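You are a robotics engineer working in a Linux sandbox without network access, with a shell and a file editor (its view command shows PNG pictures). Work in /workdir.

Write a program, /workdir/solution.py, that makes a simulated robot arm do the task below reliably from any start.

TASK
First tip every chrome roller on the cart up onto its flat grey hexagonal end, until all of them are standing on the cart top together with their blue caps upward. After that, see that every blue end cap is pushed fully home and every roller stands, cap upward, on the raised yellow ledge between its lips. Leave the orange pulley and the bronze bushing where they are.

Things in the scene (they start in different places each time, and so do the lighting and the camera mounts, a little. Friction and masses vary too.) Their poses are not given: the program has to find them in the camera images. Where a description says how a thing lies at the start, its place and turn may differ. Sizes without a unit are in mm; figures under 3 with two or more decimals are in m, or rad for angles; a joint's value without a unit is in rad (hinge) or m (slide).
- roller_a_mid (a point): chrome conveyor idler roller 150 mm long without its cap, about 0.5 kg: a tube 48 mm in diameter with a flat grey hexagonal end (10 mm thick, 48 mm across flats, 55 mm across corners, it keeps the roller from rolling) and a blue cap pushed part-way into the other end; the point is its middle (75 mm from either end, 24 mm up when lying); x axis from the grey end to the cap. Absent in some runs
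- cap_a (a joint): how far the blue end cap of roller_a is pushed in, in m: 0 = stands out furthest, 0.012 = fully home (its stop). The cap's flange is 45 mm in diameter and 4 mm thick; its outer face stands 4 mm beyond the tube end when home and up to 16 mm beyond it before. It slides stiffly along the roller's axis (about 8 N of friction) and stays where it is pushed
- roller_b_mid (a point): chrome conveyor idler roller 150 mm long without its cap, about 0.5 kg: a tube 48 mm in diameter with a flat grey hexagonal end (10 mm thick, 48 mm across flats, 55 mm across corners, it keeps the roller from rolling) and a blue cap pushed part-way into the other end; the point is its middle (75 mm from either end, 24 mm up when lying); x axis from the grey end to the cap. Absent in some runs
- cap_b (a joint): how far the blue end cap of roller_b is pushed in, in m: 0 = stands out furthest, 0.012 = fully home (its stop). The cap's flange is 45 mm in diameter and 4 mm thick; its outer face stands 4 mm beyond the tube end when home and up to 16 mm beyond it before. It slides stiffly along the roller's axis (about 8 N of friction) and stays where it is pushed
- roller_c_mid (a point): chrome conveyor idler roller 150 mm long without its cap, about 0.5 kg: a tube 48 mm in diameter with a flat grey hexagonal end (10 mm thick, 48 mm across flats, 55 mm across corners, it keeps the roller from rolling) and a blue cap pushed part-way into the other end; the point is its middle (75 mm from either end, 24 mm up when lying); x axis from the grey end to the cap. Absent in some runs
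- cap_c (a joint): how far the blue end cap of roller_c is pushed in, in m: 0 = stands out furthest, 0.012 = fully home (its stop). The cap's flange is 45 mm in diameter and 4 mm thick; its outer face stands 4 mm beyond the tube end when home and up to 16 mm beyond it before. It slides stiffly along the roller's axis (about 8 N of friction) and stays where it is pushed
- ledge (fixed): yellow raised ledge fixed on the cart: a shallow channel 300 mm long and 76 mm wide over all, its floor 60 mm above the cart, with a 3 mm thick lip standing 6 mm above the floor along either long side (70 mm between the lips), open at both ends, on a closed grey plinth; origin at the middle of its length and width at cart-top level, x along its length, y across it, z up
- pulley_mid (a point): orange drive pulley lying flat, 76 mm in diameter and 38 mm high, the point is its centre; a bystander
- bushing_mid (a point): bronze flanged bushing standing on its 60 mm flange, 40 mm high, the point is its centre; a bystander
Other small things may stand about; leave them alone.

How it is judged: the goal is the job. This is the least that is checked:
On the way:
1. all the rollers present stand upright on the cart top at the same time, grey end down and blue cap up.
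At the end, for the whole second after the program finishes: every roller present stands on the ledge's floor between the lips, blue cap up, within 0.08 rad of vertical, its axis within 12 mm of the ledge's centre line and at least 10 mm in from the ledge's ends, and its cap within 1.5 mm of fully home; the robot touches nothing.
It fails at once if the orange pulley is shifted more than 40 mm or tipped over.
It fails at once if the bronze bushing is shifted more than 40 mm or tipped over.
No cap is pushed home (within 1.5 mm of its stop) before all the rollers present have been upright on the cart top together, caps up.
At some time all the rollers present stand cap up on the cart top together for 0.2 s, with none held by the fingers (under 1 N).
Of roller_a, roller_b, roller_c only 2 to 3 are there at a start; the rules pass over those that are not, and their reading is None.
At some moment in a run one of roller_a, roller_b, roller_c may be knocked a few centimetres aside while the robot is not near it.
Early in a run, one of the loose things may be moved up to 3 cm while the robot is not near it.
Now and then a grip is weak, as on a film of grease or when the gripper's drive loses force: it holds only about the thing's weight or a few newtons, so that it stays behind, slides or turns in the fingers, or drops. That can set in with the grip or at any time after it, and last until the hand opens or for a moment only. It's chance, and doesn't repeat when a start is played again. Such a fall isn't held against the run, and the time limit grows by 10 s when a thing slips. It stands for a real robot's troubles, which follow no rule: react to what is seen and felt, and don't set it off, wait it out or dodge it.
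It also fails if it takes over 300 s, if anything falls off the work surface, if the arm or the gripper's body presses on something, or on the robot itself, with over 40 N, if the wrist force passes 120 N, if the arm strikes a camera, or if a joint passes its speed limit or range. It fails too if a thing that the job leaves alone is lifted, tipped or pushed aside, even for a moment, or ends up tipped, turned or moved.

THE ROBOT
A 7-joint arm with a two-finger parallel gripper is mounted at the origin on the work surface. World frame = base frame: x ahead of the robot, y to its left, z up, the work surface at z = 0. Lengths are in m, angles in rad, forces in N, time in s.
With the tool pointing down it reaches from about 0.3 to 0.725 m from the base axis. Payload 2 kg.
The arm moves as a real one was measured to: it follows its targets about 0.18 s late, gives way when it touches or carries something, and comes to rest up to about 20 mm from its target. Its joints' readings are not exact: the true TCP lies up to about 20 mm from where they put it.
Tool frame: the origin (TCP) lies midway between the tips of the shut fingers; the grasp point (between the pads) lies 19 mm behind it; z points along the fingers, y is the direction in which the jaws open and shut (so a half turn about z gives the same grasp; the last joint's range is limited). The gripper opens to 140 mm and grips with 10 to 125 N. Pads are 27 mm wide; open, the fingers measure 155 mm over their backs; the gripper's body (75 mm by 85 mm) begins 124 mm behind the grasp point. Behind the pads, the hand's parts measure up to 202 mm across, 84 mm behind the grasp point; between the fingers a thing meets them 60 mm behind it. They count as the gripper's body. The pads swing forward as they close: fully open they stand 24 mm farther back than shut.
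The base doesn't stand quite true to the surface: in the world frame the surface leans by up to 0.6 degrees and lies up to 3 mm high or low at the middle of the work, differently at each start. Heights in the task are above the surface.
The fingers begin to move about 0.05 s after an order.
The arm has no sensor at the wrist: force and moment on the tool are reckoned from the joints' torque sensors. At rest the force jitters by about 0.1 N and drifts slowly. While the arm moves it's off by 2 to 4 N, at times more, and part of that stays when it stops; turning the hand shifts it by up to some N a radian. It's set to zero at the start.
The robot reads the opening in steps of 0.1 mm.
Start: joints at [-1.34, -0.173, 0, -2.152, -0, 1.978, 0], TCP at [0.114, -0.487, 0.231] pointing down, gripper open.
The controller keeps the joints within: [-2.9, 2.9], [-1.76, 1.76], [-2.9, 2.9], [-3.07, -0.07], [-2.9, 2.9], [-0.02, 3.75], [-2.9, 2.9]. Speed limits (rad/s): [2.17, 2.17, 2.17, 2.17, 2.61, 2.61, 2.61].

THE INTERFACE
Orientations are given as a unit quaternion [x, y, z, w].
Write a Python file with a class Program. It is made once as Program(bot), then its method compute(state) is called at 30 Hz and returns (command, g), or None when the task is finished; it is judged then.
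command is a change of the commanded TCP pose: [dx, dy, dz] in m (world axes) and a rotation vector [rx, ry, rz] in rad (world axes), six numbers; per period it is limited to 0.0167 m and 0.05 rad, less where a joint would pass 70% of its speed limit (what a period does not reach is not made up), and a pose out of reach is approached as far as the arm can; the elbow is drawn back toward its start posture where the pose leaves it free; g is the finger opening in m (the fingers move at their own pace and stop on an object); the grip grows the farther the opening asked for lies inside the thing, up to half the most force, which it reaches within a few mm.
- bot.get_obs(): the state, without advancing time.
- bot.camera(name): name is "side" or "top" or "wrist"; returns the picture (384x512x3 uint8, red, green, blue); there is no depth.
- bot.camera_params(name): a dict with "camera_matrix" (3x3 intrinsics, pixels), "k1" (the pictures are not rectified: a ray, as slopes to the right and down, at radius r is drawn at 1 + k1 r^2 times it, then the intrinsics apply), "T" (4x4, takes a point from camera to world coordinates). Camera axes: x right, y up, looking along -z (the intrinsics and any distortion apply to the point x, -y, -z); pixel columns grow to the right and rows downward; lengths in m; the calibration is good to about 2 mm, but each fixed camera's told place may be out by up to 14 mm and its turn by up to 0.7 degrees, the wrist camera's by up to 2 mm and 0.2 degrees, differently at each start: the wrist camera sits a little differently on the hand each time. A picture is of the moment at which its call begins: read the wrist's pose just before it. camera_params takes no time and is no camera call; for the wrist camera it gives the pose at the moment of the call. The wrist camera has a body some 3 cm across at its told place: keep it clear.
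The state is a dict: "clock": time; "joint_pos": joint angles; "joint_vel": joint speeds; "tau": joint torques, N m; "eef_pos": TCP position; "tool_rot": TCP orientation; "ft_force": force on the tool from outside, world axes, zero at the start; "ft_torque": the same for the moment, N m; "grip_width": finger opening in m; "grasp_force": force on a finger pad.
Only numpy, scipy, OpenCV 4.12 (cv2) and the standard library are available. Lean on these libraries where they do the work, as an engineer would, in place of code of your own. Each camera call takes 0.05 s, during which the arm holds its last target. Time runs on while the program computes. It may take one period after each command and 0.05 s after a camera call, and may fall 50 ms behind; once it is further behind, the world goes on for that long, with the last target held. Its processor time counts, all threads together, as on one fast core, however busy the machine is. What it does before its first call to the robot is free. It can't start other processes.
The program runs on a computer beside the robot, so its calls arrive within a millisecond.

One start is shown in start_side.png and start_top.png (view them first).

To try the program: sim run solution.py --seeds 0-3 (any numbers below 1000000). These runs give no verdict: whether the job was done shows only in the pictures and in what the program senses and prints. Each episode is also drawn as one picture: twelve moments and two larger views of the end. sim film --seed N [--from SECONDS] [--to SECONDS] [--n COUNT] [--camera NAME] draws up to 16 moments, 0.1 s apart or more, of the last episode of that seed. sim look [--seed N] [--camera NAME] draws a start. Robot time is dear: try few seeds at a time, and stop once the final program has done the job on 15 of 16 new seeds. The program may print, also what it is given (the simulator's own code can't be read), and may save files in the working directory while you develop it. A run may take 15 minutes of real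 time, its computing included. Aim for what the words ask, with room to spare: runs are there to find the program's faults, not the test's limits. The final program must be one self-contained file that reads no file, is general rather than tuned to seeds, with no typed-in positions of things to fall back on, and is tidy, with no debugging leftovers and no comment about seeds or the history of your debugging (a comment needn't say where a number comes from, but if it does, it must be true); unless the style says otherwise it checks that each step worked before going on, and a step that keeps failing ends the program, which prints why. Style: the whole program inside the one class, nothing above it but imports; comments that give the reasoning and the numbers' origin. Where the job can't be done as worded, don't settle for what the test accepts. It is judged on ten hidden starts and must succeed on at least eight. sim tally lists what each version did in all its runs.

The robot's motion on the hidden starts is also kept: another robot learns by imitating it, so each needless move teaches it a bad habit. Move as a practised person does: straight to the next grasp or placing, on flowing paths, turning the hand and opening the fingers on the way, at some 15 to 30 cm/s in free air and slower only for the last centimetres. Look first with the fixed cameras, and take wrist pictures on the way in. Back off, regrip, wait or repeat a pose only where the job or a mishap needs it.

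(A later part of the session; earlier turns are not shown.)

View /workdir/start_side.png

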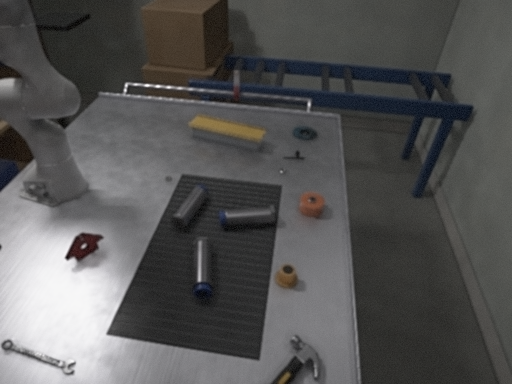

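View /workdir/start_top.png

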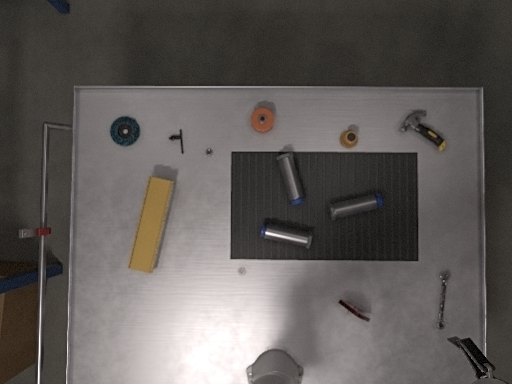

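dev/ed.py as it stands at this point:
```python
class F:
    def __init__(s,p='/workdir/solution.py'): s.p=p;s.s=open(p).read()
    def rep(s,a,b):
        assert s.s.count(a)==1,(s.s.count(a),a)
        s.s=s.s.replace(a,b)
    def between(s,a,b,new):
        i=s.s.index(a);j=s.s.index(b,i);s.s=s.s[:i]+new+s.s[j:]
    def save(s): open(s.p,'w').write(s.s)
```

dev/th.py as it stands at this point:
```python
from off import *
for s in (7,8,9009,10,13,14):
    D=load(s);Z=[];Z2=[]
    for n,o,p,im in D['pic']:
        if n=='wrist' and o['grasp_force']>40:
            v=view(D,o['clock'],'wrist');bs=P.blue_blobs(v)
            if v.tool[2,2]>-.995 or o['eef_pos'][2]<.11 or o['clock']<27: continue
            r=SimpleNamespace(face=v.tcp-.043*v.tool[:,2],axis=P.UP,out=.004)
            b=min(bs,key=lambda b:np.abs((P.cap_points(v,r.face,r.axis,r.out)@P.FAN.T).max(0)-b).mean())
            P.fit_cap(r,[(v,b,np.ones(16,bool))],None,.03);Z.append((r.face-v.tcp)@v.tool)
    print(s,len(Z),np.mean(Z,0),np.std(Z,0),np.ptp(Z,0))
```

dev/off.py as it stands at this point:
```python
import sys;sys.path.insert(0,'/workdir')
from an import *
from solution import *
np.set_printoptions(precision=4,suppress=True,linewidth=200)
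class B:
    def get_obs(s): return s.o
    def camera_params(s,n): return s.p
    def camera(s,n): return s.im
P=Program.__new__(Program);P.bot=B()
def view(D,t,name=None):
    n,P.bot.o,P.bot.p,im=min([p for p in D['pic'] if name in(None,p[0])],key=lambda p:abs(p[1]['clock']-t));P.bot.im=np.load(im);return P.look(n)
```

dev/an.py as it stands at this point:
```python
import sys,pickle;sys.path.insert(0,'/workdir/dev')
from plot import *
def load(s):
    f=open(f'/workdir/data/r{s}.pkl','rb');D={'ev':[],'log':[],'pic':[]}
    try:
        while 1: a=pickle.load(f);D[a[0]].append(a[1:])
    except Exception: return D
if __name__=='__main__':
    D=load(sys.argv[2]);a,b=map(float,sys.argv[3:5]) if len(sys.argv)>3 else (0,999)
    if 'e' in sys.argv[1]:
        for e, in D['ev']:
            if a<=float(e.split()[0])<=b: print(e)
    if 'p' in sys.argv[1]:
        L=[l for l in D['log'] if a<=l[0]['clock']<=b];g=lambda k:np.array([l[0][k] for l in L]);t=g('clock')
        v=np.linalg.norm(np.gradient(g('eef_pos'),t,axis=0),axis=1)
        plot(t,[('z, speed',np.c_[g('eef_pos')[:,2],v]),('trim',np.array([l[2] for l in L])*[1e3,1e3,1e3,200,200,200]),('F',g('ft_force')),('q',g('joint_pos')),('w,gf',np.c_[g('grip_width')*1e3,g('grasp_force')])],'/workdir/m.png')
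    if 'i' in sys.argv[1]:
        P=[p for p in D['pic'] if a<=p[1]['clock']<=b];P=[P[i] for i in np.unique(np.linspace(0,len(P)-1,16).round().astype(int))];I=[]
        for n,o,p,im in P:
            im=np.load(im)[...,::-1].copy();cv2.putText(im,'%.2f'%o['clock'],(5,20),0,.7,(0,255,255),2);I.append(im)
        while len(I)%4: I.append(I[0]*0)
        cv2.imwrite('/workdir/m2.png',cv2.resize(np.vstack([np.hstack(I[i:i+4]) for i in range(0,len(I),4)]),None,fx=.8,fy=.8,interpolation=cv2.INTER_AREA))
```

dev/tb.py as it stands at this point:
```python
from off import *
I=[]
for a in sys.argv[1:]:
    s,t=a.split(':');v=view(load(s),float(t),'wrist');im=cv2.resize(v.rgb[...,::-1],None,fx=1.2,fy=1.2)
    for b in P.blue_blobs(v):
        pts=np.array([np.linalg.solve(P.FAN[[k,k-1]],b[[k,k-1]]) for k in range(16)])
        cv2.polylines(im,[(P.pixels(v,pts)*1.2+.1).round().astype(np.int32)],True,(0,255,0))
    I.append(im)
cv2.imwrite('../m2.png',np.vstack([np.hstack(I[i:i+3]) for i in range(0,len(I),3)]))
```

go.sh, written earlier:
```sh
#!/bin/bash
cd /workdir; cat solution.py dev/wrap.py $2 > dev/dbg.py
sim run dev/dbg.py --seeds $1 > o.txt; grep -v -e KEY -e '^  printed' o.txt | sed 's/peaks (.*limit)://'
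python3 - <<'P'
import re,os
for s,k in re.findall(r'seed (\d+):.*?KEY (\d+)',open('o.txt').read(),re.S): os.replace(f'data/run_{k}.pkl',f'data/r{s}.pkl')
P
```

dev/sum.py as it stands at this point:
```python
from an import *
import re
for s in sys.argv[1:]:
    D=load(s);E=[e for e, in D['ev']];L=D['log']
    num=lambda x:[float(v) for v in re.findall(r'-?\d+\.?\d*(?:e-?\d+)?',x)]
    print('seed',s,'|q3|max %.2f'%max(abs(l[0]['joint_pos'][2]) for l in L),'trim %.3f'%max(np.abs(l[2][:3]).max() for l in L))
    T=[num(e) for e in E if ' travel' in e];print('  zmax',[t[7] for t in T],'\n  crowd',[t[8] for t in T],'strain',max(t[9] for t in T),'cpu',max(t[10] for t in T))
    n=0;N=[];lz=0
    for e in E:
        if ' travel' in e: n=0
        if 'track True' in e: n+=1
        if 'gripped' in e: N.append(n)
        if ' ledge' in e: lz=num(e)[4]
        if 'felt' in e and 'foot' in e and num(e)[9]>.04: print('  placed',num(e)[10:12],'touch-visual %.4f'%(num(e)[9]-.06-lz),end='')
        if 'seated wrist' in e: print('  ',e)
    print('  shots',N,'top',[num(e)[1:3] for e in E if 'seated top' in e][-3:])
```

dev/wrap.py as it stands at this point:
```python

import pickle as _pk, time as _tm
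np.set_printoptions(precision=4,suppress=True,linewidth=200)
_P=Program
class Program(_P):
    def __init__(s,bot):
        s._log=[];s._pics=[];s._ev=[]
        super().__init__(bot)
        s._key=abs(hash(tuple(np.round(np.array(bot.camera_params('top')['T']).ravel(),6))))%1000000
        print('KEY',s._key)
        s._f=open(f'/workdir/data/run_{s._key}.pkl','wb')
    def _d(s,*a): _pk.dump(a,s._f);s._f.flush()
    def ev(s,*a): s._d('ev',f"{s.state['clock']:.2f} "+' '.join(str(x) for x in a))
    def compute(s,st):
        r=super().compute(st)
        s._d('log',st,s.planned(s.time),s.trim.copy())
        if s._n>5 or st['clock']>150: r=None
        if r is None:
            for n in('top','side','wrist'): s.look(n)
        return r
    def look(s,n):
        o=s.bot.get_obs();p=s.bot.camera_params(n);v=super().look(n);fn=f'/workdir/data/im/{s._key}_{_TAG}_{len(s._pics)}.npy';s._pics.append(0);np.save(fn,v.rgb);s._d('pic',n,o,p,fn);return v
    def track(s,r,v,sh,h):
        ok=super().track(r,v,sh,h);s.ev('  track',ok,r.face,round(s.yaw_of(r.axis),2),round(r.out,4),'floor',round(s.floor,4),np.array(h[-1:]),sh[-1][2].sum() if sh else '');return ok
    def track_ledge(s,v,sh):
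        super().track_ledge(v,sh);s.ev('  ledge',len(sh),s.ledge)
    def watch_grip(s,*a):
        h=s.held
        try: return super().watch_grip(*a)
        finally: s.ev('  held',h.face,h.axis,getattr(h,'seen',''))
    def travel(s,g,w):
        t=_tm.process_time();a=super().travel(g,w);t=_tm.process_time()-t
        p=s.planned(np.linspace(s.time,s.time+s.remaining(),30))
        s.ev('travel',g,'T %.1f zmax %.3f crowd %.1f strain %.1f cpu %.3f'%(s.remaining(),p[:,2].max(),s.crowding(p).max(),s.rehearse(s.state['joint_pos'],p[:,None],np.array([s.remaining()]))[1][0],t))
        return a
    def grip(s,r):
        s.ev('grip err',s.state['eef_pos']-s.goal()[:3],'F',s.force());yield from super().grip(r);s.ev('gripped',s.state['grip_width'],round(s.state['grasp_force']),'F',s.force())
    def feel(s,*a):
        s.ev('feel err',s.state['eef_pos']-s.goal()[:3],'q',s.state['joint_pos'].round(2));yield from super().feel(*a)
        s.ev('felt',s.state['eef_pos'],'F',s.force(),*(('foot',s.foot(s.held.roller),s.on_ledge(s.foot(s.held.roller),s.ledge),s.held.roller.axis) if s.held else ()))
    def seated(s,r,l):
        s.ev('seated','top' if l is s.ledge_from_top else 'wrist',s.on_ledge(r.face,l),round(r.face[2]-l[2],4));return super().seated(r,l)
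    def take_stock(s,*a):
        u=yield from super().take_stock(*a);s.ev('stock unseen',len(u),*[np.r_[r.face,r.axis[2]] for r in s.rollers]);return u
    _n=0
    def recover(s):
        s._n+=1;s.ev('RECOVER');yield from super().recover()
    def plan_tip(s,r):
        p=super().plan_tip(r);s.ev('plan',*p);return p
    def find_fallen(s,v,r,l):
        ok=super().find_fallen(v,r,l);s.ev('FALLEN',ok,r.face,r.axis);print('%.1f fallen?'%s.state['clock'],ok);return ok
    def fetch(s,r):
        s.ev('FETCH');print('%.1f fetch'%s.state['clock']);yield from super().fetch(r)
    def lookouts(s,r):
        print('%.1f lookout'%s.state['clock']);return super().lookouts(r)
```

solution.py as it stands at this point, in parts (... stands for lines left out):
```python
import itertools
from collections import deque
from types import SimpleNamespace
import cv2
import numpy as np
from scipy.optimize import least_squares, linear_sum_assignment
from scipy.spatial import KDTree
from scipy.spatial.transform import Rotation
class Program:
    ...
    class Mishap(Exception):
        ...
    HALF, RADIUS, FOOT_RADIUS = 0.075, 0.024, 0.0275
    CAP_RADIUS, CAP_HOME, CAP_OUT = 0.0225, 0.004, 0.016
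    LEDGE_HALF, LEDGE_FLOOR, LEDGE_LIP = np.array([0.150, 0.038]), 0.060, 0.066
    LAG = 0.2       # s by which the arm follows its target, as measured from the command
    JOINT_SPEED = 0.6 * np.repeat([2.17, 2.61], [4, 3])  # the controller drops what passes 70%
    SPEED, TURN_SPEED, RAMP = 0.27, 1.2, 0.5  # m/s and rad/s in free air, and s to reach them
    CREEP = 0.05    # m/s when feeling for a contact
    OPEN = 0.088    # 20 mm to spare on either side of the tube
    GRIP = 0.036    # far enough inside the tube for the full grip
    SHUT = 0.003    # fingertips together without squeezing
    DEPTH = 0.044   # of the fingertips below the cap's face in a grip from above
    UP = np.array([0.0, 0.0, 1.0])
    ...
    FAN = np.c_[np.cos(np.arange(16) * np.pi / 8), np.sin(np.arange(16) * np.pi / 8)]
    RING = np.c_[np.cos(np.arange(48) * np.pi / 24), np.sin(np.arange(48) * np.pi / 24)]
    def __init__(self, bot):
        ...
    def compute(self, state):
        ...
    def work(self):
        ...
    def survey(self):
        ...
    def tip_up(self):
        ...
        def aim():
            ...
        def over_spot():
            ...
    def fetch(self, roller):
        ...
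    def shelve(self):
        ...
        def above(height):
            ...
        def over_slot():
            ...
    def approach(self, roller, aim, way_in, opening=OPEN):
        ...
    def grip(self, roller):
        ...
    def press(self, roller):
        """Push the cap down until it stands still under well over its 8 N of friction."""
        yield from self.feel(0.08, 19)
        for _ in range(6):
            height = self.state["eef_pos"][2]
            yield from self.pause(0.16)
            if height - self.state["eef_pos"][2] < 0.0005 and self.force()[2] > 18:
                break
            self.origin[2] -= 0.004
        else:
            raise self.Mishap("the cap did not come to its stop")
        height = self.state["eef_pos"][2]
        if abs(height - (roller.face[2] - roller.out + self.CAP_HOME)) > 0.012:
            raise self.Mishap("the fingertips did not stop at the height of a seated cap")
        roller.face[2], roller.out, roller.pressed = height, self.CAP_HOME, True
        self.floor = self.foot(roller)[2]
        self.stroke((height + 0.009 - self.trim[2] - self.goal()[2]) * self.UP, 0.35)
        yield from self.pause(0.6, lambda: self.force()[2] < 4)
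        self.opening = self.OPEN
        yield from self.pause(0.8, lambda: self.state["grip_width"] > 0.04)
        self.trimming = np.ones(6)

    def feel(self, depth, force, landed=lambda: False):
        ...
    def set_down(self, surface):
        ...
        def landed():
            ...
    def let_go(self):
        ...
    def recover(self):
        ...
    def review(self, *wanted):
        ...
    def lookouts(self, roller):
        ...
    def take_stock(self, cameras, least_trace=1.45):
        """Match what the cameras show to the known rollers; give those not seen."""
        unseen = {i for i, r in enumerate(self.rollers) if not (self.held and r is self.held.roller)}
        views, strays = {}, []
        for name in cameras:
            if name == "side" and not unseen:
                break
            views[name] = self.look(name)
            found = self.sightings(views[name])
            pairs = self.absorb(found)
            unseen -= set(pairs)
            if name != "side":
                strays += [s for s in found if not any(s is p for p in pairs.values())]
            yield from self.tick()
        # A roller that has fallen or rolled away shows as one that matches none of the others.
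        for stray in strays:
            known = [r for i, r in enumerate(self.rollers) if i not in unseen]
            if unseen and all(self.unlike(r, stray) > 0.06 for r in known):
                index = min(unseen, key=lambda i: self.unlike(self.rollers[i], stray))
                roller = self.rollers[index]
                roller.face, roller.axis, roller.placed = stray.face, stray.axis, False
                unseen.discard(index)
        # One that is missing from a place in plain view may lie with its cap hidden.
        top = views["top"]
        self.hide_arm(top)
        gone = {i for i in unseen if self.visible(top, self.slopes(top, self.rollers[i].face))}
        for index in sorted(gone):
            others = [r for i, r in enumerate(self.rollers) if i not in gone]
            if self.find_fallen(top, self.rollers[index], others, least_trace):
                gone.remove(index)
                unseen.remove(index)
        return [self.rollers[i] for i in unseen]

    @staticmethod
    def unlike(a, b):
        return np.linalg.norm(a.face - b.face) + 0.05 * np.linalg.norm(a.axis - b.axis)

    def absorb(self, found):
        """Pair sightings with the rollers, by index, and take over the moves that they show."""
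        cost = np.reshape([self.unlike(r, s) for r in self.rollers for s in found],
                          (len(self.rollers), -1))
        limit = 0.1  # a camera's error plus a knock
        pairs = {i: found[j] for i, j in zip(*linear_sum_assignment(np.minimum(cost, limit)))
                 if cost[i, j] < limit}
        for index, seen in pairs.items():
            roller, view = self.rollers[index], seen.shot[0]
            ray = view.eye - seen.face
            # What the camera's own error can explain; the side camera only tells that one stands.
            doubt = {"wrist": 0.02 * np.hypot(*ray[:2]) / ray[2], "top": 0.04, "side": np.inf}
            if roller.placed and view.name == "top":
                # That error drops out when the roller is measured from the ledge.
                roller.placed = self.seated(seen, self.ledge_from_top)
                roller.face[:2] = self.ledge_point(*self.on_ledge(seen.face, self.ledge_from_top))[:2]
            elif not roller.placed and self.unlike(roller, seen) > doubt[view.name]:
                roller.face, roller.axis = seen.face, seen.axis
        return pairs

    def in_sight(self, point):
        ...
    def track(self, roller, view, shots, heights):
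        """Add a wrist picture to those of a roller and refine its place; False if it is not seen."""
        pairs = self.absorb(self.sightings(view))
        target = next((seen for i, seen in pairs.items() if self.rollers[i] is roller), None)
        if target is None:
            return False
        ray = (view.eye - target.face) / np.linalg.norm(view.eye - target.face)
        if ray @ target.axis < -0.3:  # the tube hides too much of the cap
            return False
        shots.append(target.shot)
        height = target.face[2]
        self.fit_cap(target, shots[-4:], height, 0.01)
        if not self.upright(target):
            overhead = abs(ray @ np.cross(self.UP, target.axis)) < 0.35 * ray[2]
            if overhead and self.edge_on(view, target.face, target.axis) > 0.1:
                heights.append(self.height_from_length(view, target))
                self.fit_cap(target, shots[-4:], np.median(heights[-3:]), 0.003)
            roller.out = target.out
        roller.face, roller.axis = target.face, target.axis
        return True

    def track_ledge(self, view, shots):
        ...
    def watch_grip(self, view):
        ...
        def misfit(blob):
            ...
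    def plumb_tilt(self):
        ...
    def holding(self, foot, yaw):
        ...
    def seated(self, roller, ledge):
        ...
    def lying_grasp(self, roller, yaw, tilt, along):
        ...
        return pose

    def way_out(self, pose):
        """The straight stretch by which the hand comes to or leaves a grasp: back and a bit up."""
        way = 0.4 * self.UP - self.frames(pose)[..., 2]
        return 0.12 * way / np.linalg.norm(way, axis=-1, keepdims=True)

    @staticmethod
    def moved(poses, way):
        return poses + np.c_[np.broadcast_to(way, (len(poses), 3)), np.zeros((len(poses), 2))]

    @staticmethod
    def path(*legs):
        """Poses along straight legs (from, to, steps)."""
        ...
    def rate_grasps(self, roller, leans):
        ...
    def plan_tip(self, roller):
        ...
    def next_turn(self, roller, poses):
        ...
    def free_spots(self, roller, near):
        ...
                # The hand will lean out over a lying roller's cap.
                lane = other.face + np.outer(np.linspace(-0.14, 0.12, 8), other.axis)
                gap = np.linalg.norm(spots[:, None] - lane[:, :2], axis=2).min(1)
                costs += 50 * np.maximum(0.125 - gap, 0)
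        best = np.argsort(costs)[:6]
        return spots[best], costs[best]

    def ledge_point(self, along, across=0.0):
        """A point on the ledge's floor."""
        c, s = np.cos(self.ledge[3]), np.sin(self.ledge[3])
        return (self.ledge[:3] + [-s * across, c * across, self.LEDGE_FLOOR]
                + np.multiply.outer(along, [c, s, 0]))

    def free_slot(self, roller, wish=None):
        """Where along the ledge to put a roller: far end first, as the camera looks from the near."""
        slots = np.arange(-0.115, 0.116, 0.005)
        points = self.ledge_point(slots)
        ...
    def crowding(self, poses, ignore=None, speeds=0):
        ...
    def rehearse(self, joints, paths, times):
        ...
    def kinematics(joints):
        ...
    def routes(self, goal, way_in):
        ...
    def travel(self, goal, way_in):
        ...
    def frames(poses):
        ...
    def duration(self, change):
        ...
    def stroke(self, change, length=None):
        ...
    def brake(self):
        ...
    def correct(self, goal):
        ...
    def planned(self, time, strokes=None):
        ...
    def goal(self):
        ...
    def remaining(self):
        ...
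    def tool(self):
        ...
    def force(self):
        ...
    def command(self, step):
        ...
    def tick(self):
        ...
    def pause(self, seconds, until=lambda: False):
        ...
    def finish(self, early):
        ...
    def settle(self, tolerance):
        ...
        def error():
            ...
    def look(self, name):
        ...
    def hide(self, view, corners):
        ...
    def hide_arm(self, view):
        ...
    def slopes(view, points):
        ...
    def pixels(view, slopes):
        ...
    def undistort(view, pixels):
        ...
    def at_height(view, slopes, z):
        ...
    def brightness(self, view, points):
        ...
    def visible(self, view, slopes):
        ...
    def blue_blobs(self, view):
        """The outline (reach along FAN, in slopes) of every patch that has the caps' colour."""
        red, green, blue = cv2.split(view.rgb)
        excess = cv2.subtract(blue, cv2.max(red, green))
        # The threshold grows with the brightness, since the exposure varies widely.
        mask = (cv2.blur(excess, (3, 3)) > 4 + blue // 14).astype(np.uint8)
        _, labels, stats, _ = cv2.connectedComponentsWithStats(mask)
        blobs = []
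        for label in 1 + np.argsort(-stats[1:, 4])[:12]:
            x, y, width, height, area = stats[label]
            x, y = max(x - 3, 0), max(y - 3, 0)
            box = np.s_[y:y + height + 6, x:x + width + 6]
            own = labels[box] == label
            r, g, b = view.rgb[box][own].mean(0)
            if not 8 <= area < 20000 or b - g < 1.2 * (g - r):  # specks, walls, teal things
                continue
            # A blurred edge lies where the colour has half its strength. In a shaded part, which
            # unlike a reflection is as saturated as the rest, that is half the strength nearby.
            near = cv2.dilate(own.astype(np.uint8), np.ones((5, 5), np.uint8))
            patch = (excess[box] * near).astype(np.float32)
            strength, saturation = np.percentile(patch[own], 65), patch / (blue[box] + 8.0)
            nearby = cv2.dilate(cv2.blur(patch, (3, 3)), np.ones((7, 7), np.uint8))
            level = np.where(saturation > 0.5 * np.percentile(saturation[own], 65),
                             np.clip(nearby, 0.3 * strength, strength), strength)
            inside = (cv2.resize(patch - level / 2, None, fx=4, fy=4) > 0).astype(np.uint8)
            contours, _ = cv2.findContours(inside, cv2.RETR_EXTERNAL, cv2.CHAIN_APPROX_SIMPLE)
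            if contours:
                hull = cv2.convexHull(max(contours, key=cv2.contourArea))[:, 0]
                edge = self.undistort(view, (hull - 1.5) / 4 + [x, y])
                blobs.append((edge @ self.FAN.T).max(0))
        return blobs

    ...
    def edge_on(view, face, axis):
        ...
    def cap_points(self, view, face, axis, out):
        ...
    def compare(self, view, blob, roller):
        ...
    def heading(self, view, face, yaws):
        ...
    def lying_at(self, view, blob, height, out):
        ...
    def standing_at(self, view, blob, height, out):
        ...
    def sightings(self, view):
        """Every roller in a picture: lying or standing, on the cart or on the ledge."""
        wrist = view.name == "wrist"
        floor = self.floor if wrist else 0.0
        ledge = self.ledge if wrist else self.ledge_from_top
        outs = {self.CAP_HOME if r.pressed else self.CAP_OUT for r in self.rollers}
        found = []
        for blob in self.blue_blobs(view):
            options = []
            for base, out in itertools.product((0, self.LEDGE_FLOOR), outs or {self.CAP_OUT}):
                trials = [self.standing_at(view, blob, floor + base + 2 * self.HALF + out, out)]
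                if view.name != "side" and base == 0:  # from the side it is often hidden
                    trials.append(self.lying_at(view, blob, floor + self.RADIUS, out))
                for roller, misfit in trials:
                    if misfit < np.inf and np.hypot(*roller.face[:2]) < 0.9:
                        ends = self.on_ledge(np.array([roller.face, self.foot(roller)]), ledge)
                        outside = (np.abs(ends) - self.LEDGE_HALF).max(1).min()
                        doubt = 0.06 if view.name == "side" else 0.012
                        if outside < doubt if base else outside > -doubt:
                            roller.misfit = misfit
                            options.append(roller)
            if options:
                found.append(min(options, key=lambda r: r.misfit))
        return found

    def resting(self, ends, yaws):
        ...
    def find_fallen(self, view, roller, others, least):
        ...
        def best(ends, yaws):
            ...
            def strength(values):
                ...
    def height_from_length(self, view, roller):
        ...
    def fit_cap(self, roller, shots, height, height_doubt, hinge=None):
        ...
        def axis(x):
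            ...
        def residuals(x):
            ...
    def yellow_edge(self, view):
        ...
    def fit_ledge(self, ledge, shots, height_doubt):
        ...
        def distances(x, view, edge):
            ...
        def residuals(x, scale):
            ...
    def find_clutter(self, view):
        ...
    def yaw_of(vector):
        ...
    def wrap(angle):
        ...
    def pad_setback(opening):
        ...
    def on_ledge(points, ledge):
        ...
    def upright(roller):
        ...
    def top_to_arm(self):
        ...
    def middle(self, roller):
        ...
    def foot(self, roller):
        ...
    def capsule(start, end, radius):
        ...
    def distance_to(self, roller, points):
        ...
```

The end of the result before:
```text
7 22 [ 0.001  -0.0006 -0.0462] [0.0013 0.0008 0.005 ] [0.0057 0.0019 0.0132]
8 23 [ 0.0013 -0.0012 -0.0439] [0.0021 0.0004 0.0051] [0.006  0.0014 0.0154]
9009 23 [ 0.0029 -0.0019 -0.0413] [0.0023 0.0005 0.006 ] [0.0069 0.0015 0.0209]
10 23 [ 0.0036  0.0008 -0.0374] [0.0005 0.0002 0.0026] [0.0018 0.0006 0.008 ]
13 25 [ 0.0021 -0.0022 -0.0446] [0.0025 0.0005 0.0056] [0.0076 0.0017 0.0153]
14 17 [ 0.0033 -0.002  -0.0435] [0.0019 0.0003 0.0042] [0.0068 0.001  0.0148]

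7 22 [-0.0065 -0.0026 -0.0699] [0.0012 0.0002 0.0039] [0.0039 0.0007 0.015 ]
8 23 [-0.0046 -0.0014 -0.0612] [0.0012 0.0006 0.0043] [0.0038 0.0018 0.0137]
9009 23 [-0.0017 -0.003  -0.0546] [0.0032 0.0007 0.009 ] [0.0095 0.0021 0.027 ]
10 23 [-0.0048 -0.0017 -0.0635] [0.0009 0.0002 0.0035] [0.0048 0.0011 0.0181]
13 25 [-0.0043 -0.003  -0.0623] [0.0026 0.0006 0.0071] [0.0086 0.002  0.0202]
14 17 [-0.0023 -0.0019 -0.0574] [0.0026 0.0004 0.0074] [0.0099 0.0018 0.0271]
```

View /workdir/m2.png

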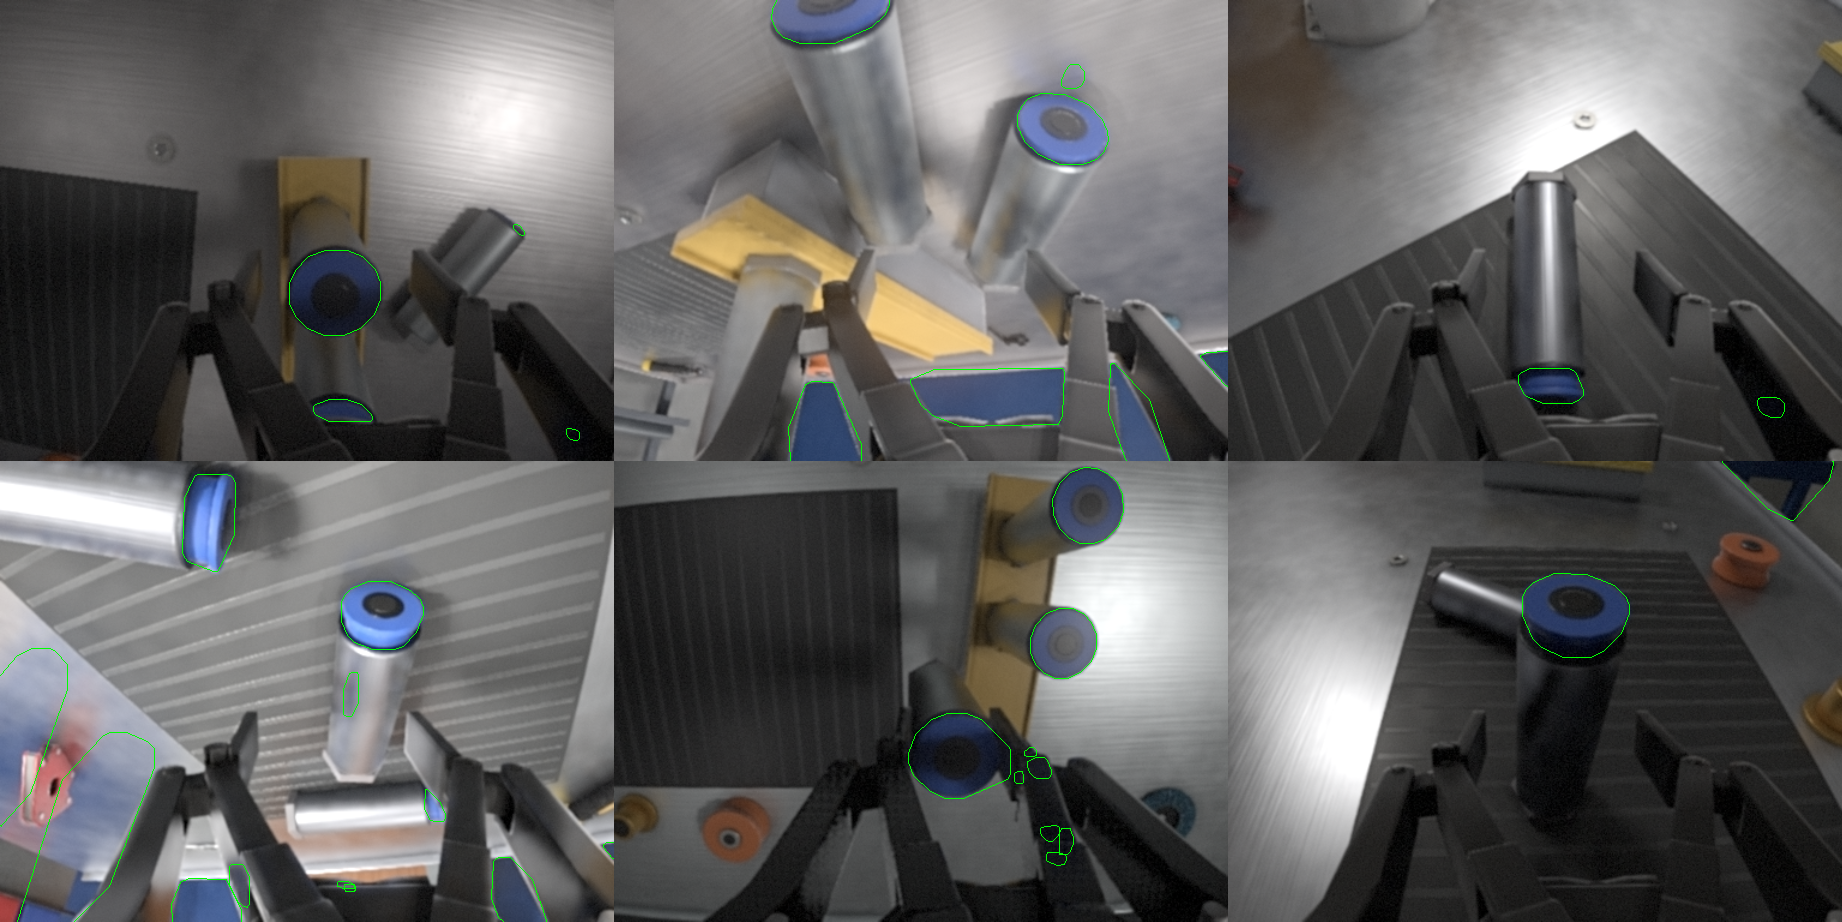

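```bash
cd /workdir; python3 - <<'E'
import sys;sys.path.insert(0,'dev')
from ed import F
f=F()
f.rep('''            level = np.where(saturation > 0.5 * np.percentile(saturation[own], 65),
                             np.clip(nearby, 0.3 * strength, strength), strength)
''','''            shaded = (saturation > 0.6 * np.percentile(saturation[own], 65)) & ~fingers[box]
            level = np.where(shaded, np.clip(nearby, 0.4 * strength, strength), strength)
''')
f.rep("        blobs = []\n","        fingers = cv2.dilate(view.hidden, np.ones((5, 5), np.uint8)) > 0  # they mirror a held cap\n        blobs = []\n")
f.save()
E
python3 dev/th.py; cat > dev/tz.py <<'E'
from off import *
for s in (7,8,9009,10,13,14):
    D=load(s);E=[e for e, in D['ev']];view(D,0,'top');P.rollers=[];P.floor=0;P.survey();out=[];out2=[]
    for i,e in enumerate(E):
        press='felt' in e and 'foot' not in e;t=float(e.split()[0])
        if press or ('gripped' in e and t<24):
            tr=[x for x in E[:i] if 'track True' in x][-3:];shots=[];hs=[]
            for x in tr:
                f=np.array(x.split('[')[1].split(']')[0].split(),float);yaw=float(x.split(']')[1].split()[0])
                r=SimpleNamespace(face=f.copy(),axis=P.UP if press else np.r_[np.cos(yaw),np.sin(yaw),0],out=.016,pressed=False,placed=False);P.rollers=[r];P.floor=.005
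                P.track(r,view(D,float(x.split()[0]),'wrist'),shots,hs)
            if press:
                L=[l[0] for l in D['log'] if t-1.3<l[0]['clock']<t+.3];b=L[0]['ft_force'][2]
                zc=next(l['eef_pos'][2] for l in L if l['ft_force'][2]-b>4);out.append('%.1f(%d, travel %.1f)'%((r.face[2]-zc)*1e3,len(shots),(zc-L[-1]['eef_pos'][2])*1e3))
            else: out2.append('%.1f was %.1f len %s out %.1f'%(r.face[2]*1e3-24,f[2]*1e3-24,np.round(np.array(hs[-1:])*1e3-24),r.out*1e3))
    print(s,out,out2)
E
python3 dev/tz.py
```

```text
7 22 [ 0.0009 -0.0006 -0.0465] [0.0013 0.0008 0.005 ] [0.0058 0.0019 0.0129]
8 23 [ 0.001  -0.0009 -0.0452] [0.0021 0.0004 0.0052] [0.006  0.0012 0.0152]
9009 23 [ 0.0025 -0.0018 -0.0428] [0.002  0.0005 0.005 ] [0.0059 0.0013 0.0164]
10 23 [ 0.0031  0.0007 -0.0389] [0.0004 0.0001 0.0021] [0.0012 0.0004 0.0065]
13 25 [ 0.0015 -0.0021 -0.0462] [0.0025 0.0005 0.0055] [0.0075 0.0017 0.016 ]
14 17 [ 0.0022 -0.0016 -0.0454] [0.0014 0.0004 0.0034] [0.0053 0.0014 0.0122]
7 ['0.5(3, travel 9.0)', '3.8(3, travel 6.6)', '2.1(3, travel 8.6)'] ['4.6 was 3.7 len [] out 12.1', '5.6 was 5.0 len [6.] out 10.3', '0.5 was 0.7 len [1.] out 13.5']
8 ['-9.3(3, travel 8.5)', '3.2(3, travel 9.6)', '2.3(3, travel 8.9)'] ['-8.0 was -7.6 len [-9.] out 12.3', '4.4 was 5.0 len [9.] out 16.0', '10.1 was 9.9 len [11.] out 13.0']
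9009 ['1.9(3, travel 11.2)', '1.9(3, travel 8.2)', '4.9(3, travel 7.2)'] ['-4.6 was -3.7 len [-4.] out 12.8', '-1.3 was -1.2 len [1.] out 13.5', '13.7 was 15.5 len [12.] out 6.8']
10 ['-3.6(3, travel 9.4)', '1.5(3, travel 8.3)', '-0.3(3, travel 10.2)'] ['-3.4 was -4.6 len [-4.] out 12.9', '7.7 was 7.2 len [9.] out 14.8', '-5.2 was -3.5 len [-6.] out 13.4']
13 ['-2.4(3, travel 8.3)', '5.3(3, travel 5.7)', '2.9(3, travel 10.4)'] ['10.0 was 9.9 len [8.] out 15.0', '5.2 was 6.0 len [5.] out 12.4', '-16.3 was 6.0 len [5.] out 16.0']
14 ['1.0(3, travel 10.9)', '1.4(3, travel 11.6)', '1.6(3, travel 7.2)'] ['-3.1 was -1.2 len [-4.] out 10.6', '2.7 was 2.4 len [] out 15.0', '12.3 was 12.9 len [13.] out 13.2']
```

```bash
cd /workdir; python3 dev/an.py e 13 16.4 20.5; cd dev; T=$(python3 an.py e 13 16.5 20.5 | grep 'track' | tail -3 | awk '{printf "13:%s ",$1}'); T2=$(python3 an.py e 8 22 28.5 | grep 'track' | tail -3 | awk '{printf "8:%s ",$1}');python3 an.py e 8 22 29; python3 tb.py $T $T2
```

View /workdir/m2.png

```text
16.43 stock unseen 0 [ 0.5078 -0.3457  0.1672  1.    ] [ 0.4868 -0.0345  0.1671  1.    ] [ 0.4456 -0.2267  0.0339  0.    ]
16.43 plan 4.916227350096092 [ 0.2967 -0.7679  0.    ] [ 0.5327 -0.2001  0.9948]
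16.47 travel [ 0.5397 -0.198   0.0262  0.2967 -0.7679] T 3.6 zmax 0.358 crowd 0.0 strain 1.1 cpu 0.043
19.57   track True [ 0.4481 -0.2206  0.0294] -2.81 0.0127 floor 0.006 [] 16
19.78   track True [ 0.4479 -0.2202  0.03  ] -2.79 0.0124 floor 0.006 [] 16
20.47 grip err [-0.0026  0.0012 -0.0036] F [ 2.7346 -0.8279 -0.0188]
22.37 felt [ 0.5354 -0.2641  0.0653] F [-1.8878  1.6194 -2.7791] foot [ 0.5319 -0.2694 -0.0036] [ 0.0429 -0.7455] [-0.0046 -0.0212  0.9998]
22.80   track False [ 0.5319 -0.2694  0.1591] 0.0 0.0127 floor 0.0099 [] 
23.02 stock unseen 0 [ 0.568  -0.1517  0.171   1.    ] [ 0.5319 -0.2694  0.1591  1.    ] [0.5524 0.1236 0.166  1.    ]
23.02 travel [0.5524 0.1236 0.181  0.4533 0.    ] T 3.2 zmax 0.222 crowd 0.0 strain 1.0 cpu 0.035
24.58   track True [0.5563 0.1174 0.1494] 0.0 0.0127 floor 0.0099 [] 16
24.97   track True [0.5597 0.1206 0.1493] 0.0 0.0127 floor 0.0099 [] 16
25.32   track True [0.5628 0.1216 0.1514] 0.0 0.0127 floor 0.0099 [] 16
25.60   track True [0.5637 0.1227 0.1536] 0.0 0.0127 floor 0.0099 [] 11
25.82   track False [0.5637 0.1227 0.1536] 0.0 0.0127 floor 0.0099 [] 11
26.00   track True [0.5637 0.1231 0.1573] 0.0 0.0127 floor 0.0099 [] 12
26.52 feel err [ 0.0044  0.0019 -0.0008] q [-0.27  0.13  0.5  -1.97 -0.06  2.08 -0.2 ]
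27.58 felt [0.567  0.1214 0.1601] F [ 1.4571  2.9532 19.8323]
Traceback (most recent call last):
  File "/workdir/dev/tb.py", line 9, in <module>
    cv2.imwrite('../m2.png',np.vstack([np.hstack(I[i:i+3]) for i in range(0,len(I),3)]))
                            ~~~~~~~~~^^^^^^^^^^^^^^^^^^^^^^^^^^^^^^^^^^^^^^^^^^^^^^^^^^
ValueError: all the input array dimensions except for the concatenation axis must match exactly, but along dimension 1, the array at index 0 has size 1842 and the array at index 1 has size 1228
```

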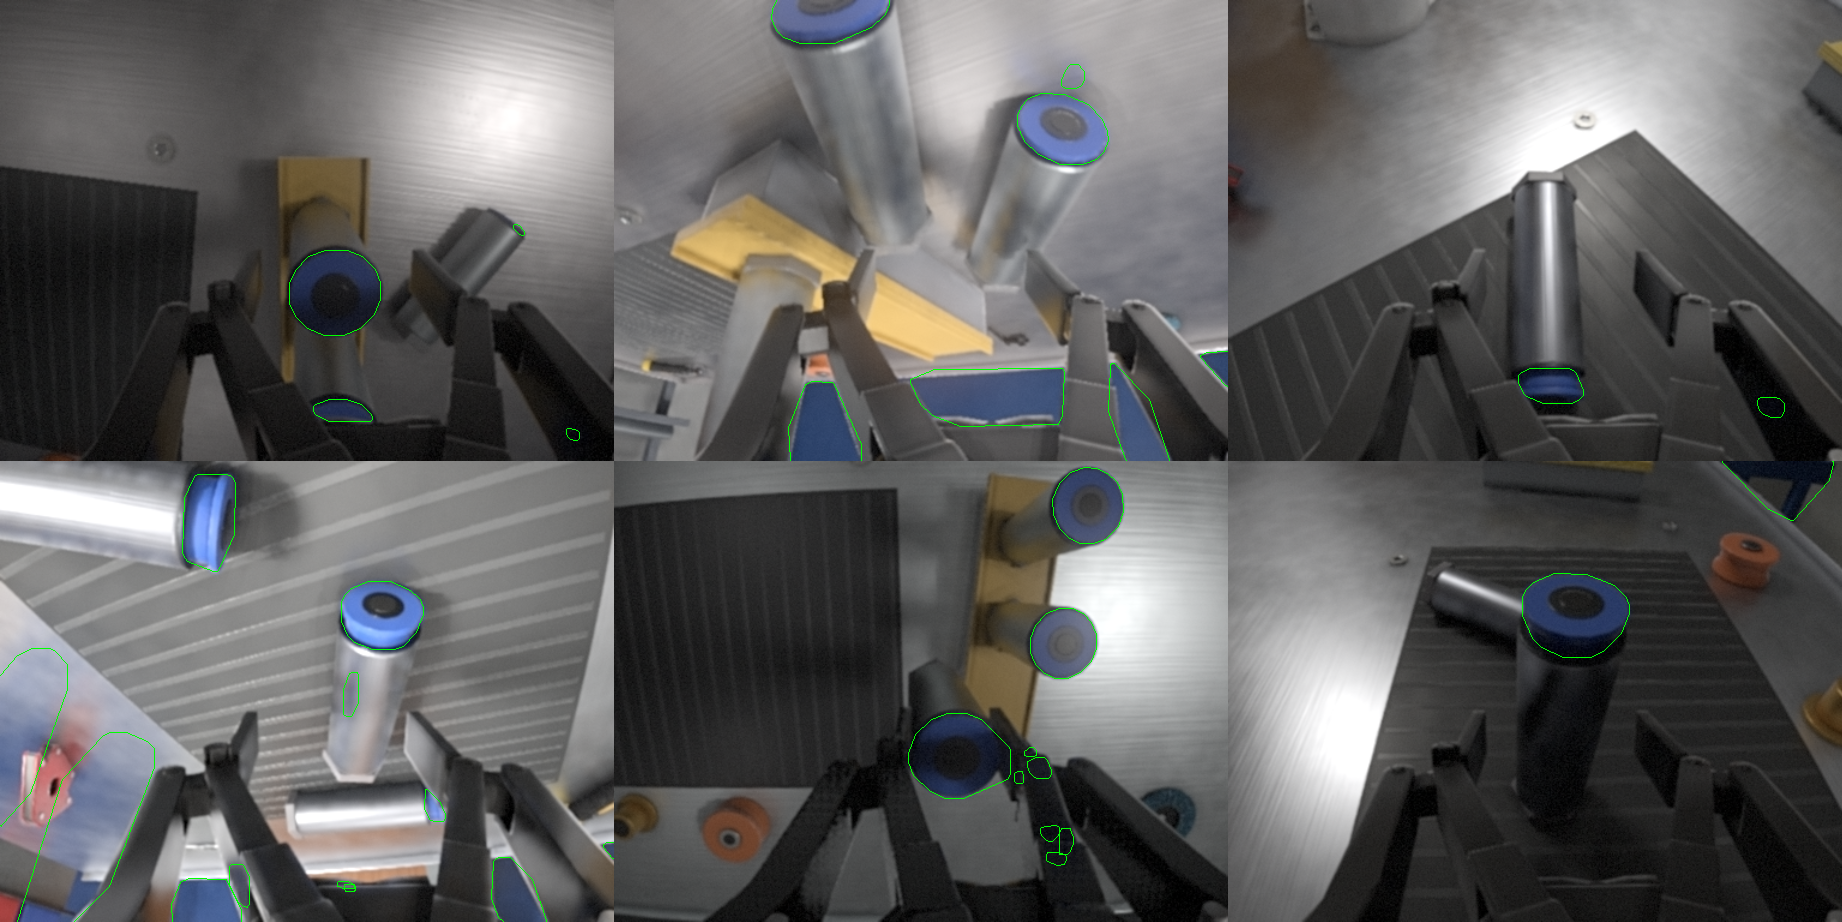

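```bash
cd /workdir; python3 - <<'E'
import sys;sys.path.insert(0,'dev')
from ed import F
f=F()
f.rep("        pairs = self.absorb(self.sightings(view))\n        target","        expected = roller.face.copy()\n        pairs = self.absorb(self.sightings(view))\n        target")
f.rep("        shots.append(target.shot)\n",'''        if np.linalg.norm(np.cross(target.face - expected, ray)) > 0.015:  # it has been moved
            shots.clear()
        shots.append(target.shot)
''')
f.rep("+ self.CAP_HOME)) > 0.012:","+ self.CAP_HOME)) > 0.018:")
f.between("        # A roller that has fallen or rolled away","    @staticmethod\n    def unlike",'''        top = views["top"]
        self.hide_arm(top)
        gone = {i for i in unseen if self.visible(top, self.slopes(top, self.rollers[i].face))}
        # A roller gone from a place in plain view, or just handled, may show up somewhere else.
        for stray in strays:
            loose = [i for i in unseen if i in gone or self.rollers[i] is self.current]
            if loose and all(self.unlike(r, stray) > 0.06
                             for i, r in enumerate(self.rollers) if i not in loose):
                index = min(loose, key=lambda i: self.unlike(self.rollers[i], stray))
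                roller = self.rollers[index]
                roller.face, roller.axis, roller.placed = stray.face, stray.axis, False
                unseen.remove(index)
        # Or it may lie with its cap hidden.
        for index in sorted(gone & unseen):
            others = [r for i, r in enumerate(self.rollers) if i not in gone & unseen]
            if self.find_fallen(top, self.rollers[index], others, least_trace):
                unseen.remove(index)
        return [self.rollers[i] for i in unseen]

''')
# top sightings are handed over in the arm's frame
f.rep('''            if options:
                found.append(min(options, key=lambda r: r.misfit))
''','''            if options:
                found.append(min(options, key=lambda r: r.misfit))
                if view.name == "top":
                    found[-1].face += self.top_to_arm()
''')
f.between("                # That error drops out","            elif not roller.placed",'''                roller.face = seen.face - self.top_to_arm()
                roller.placed = self.seated(roller, self.ledge_from_top)
                roller.face = seen.face
''')
f.rep('''def ledge_point(self, along, across=0.0):
        """A point on the ledge's floor."""
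        c, s = np.cos(self.ledge[3]), np.sin(self.ledge[3])
        return (self.ledge[:3] + [-s * across, c * across, self.LEDGE_FLOOR]
                + np.multiply.outer(along, [c, s, 0]))''','''def ledge_point(self, along):
        """A point on the centre line of the ledge's floor."""
        direction = [np.cos(self.ledge[3]), np.sin(self.ledge[3]), 0]
        return self.ledge[:3] + self.LEDGE_FLOOR * self.UP + np.multiply.outer(along, direction)''')
f.save()
f=F('dev/wrap.py');f.rep("def find_fallen(s,v,r,l):\n        ok=super().find_fallen(v,r,l)","def find_fallen(s,v,r,*l):\n        ok=super().find_fallen(v,r,*l)");f.rep("s._n>5","s._n>3");f.save()
E
time dev/go.sh 9; dev/go.sh 3-6;  python3 dev/sum.py 9 3 4 5 6
```

```text
seed 9: ran (95.16 s, 0.69 s of it while the program computed)
   {'wrist_N': 26.51, 'joint_speed': 0.64}
    3.9 s: the roller slipped out of the fingers; trying again
    47.1 fallen? True
    53.1 s: the wrist camera did not find the roller's cap; trying again
    54.5 fallen? False
    54.5 lookout
    57.6 fallen? True
    61.6 s: the wrist camera did not find the roller's cap; trying again
    63.0 lookout
    66.4 fallen? True
    Done: 3 rollers stand on the ledge with their caps home
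seed 9 drawn, picture: /workdir/pics/film_31_9.png
1 run
seed 3: ran (73.05 s, 0.35 s of it while the program computed)
   {'wrist_N': 22.39, 'joint_speed': 0.62}
    17.1 s: the wrist camera did not find the roller's cap; trying again
    20.7 s: the roller slipped out of the fingers; trying again
    62.1 fallen? True
    64.5 s: the wrist camera did not find the roller's cap; trying again
    65.9 lookout
    68.7 fallen? True
    71.5 s: the wrist camera did not find the roller's cap; trying again
seed 4: ran (66.47 s, 0.27 s of it while the program computed)
   {'wrist_N': 23.55, 'joint_speed': 0.62}
    3.0 s: the wrist camera did not find the roller's cap; trying again
    Done: 3 rollers stand on the ledge with their caps home
seed 5: ran (40.12 s, 0.22 s of it while the program computed)
   {'wrist_N': 23.97, 'joint_speed': 0.64}
    8.8 fallen? False
    Done: 2 rollers stand on the ledge with their caps home
seed 6: ran (47.33 s, 0.11 s of it while the program computed)
   {'wrist_N': 21.41, 'joint_speed': 0.64}
    4.1 s: the roller slipped out of the fingers; trying again
    21.1 lookout
    Done: 2 rollers stand on the ledge with their caps home
seed 3 drawn, picture: /workdir/pics/film_35_3.png
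seed 4 drawn, picture: /workdir/pics/film_35_4.png
seed 5 drawn, picture: /workdir/pics/film_35_5.png
seed 6 drawn, picture: /workdir/pics/film_35_6.png
4 run
seed 9 |q3|max 0.67 trim 0.012
  zmax [0.229, 0.095, 0.139, 0.124, 0.278, 0.095, 0.218, 0.168, 0.216, 0.218, 0.258, 0.221, 0.254, 0.3, 0.3, 0.3, 0.3, 0.103, 0.199, 0.221, 0.255, 0.218] 
  crowd [0.0, 0.0, 0.0, 0.0, 0.0, 0.0, 0.0, 0.0, 0.0, 0.2, 0.0, 0.2, 0.0, 0.0, 0.3, 0.0, 0.0, 0.0, 1.8, 0.2, 0.0, 0.2] strain 6.8 cpu 0.127
  placed [0.0681, 0.0014] touch-visual 0.0016   38.47 seated wrist [0.0704 0.0023] 0.2156
  placed [-0.0092, 0.0029] touch-visual 0.0009   50.27 seated wrist [-0.006  0.001] 0.215
  placed [-0.0812, 0.0013] touch-visual -0.0009   81.11 seated wrist [-0.0788  0.003 ] 0.2132
  placed [0.0766, 0.0003] touch-visual 0.0114   92.89 seated wrist [ 0.0779 -0.0022] 0.2254
  shots [6, 5, 6, 4, 3, 4, 3, 6, 4] top [[-0.0762, 0.0027], [-0.0052, -0.0002], [-0.076, 0.0028]]
seed 3 |q3|max 0.38 trim 0.011
  zmax [0.229, 0.102, 0.133, 0.097, 0.208, 0.154, 0.13, 0.132, 0.131, 0.368, 0.27, 0.257, 0.221, 0.256, 0.217, 0.304, 0.3, 0.3] 
  crowd [0.0, 0.0, 0.0, 0.2, 4.0, 0.0, 0.1, 0.1, 0.0, 0.2, 0.2, 0.0, 0.2, 0.0, 0.2, 0.2, 0.0, 0.6] strain 1.5 cpu 0.131
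  placed [0.0671, -0.0011] touch-visual 0.0019   39.17 seated wrist [0.0685 0.0018] 0.2159
  placed [-0.0109, 0.0024] touch-visual 0.0026   50.07 seated wrist [-0.009  0.005] 0.2166
  placed [-0.0897, 0.003] touch-visual 0.0052   61.77 seated wrist [-0.0899  0.0029] 0.2192
  shots [3, 3, 4, 4, 6, 4, 4] top [[-0.0866, 0.0021], [-0.006, 0.0062], [-0.0862, 0.0022]]
seed 4 |q3|max 0.64 trim 0.011
  zmax [0.229, 0.141, 0.114, 0.208, 0.104, 0.192, 0.171, 0.229, 0.218, 0.261, 0.223, 0.262, 0.225] 
  crowd [0.0, 0.0, 0.0, 0.2, 0.0, 0.0, 0.0, 0.0, 0.2, 0.0, 0.2, 0.0, 0.2] strain 4.8 cpu 0.14
  placed [0.0715, 0.0029] touch-visual 0.0032   37.63 seated wrist [0.0724 0.0035] 0.2172
  placed [-0.0122, 0.0026] touch-visual 0.0029   50.32 seated wrist [-0.0102 -0.0019] 0.2169
  placed [-0.0894, 0.003] touch-visual 0.0031   64.57 seated wrist [-0.0896 -0.0005] 0.2171
  shots [4, 4, 4, 4, 5, 4] top [[-0.0023, -0.0001], [0.0771, 0.0036], [-0.0023, -0.0011]]
seed 5 |q3|max 0.59 trim 0.010
  zmax [0.229, 0.104, 0.137, 0.108, 0.216, 0.217, 0.259, 0.222] 
  crowd [0.0, 0.0, 0.0, 0.0, 0.0, 0.2, 0.0, 0.2] strain 2.5 cpu 0.108
  placed [-0.0147, 0.0042] touch-visual 0.0006   26.70 seated wrist [-0.0102  0.007 ] 0.2146
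  placed [-0.0917, 0.0039] touch-visual 0.0044   37.85 seated wrist [-0.0896  0.0014] 0.2184
  shots [3, 3, 1, 4] top [[-0.0065, 0.0077], [-0.0067, 0.0076]]
seed 6 |q3|max 0.73 trim 0.012
  zmax [0.229, 0.138, 0.131, 0.107, 0.134, 0.138, 0.3, 0.3, 0.27, 0.262, 0.229] 
  crowd [0.0, 0.0, 0.0, 0.0, 0.0, 0.0, 0.0, 0.0, 0.2, 0.0, 0.2] strain 2.7 cpu 0.095
  placed [-0.0133, 0.0021] touch-visual -0.0029   33.74 seated wrist [-0.0133  0.0031] 0.2111
  placed [-0.0901, 0.0043] touch-visual 0.0009   45.06 seated wrist [-0.0918  0.0044] 0.2149
  shots [4, 4, 2, 2, 4] top [[-0.007, 0.0027], [-0.0042, -0.0002]]

real	3m27.645s
user	0m0.053s
sys	0m0.031s
```

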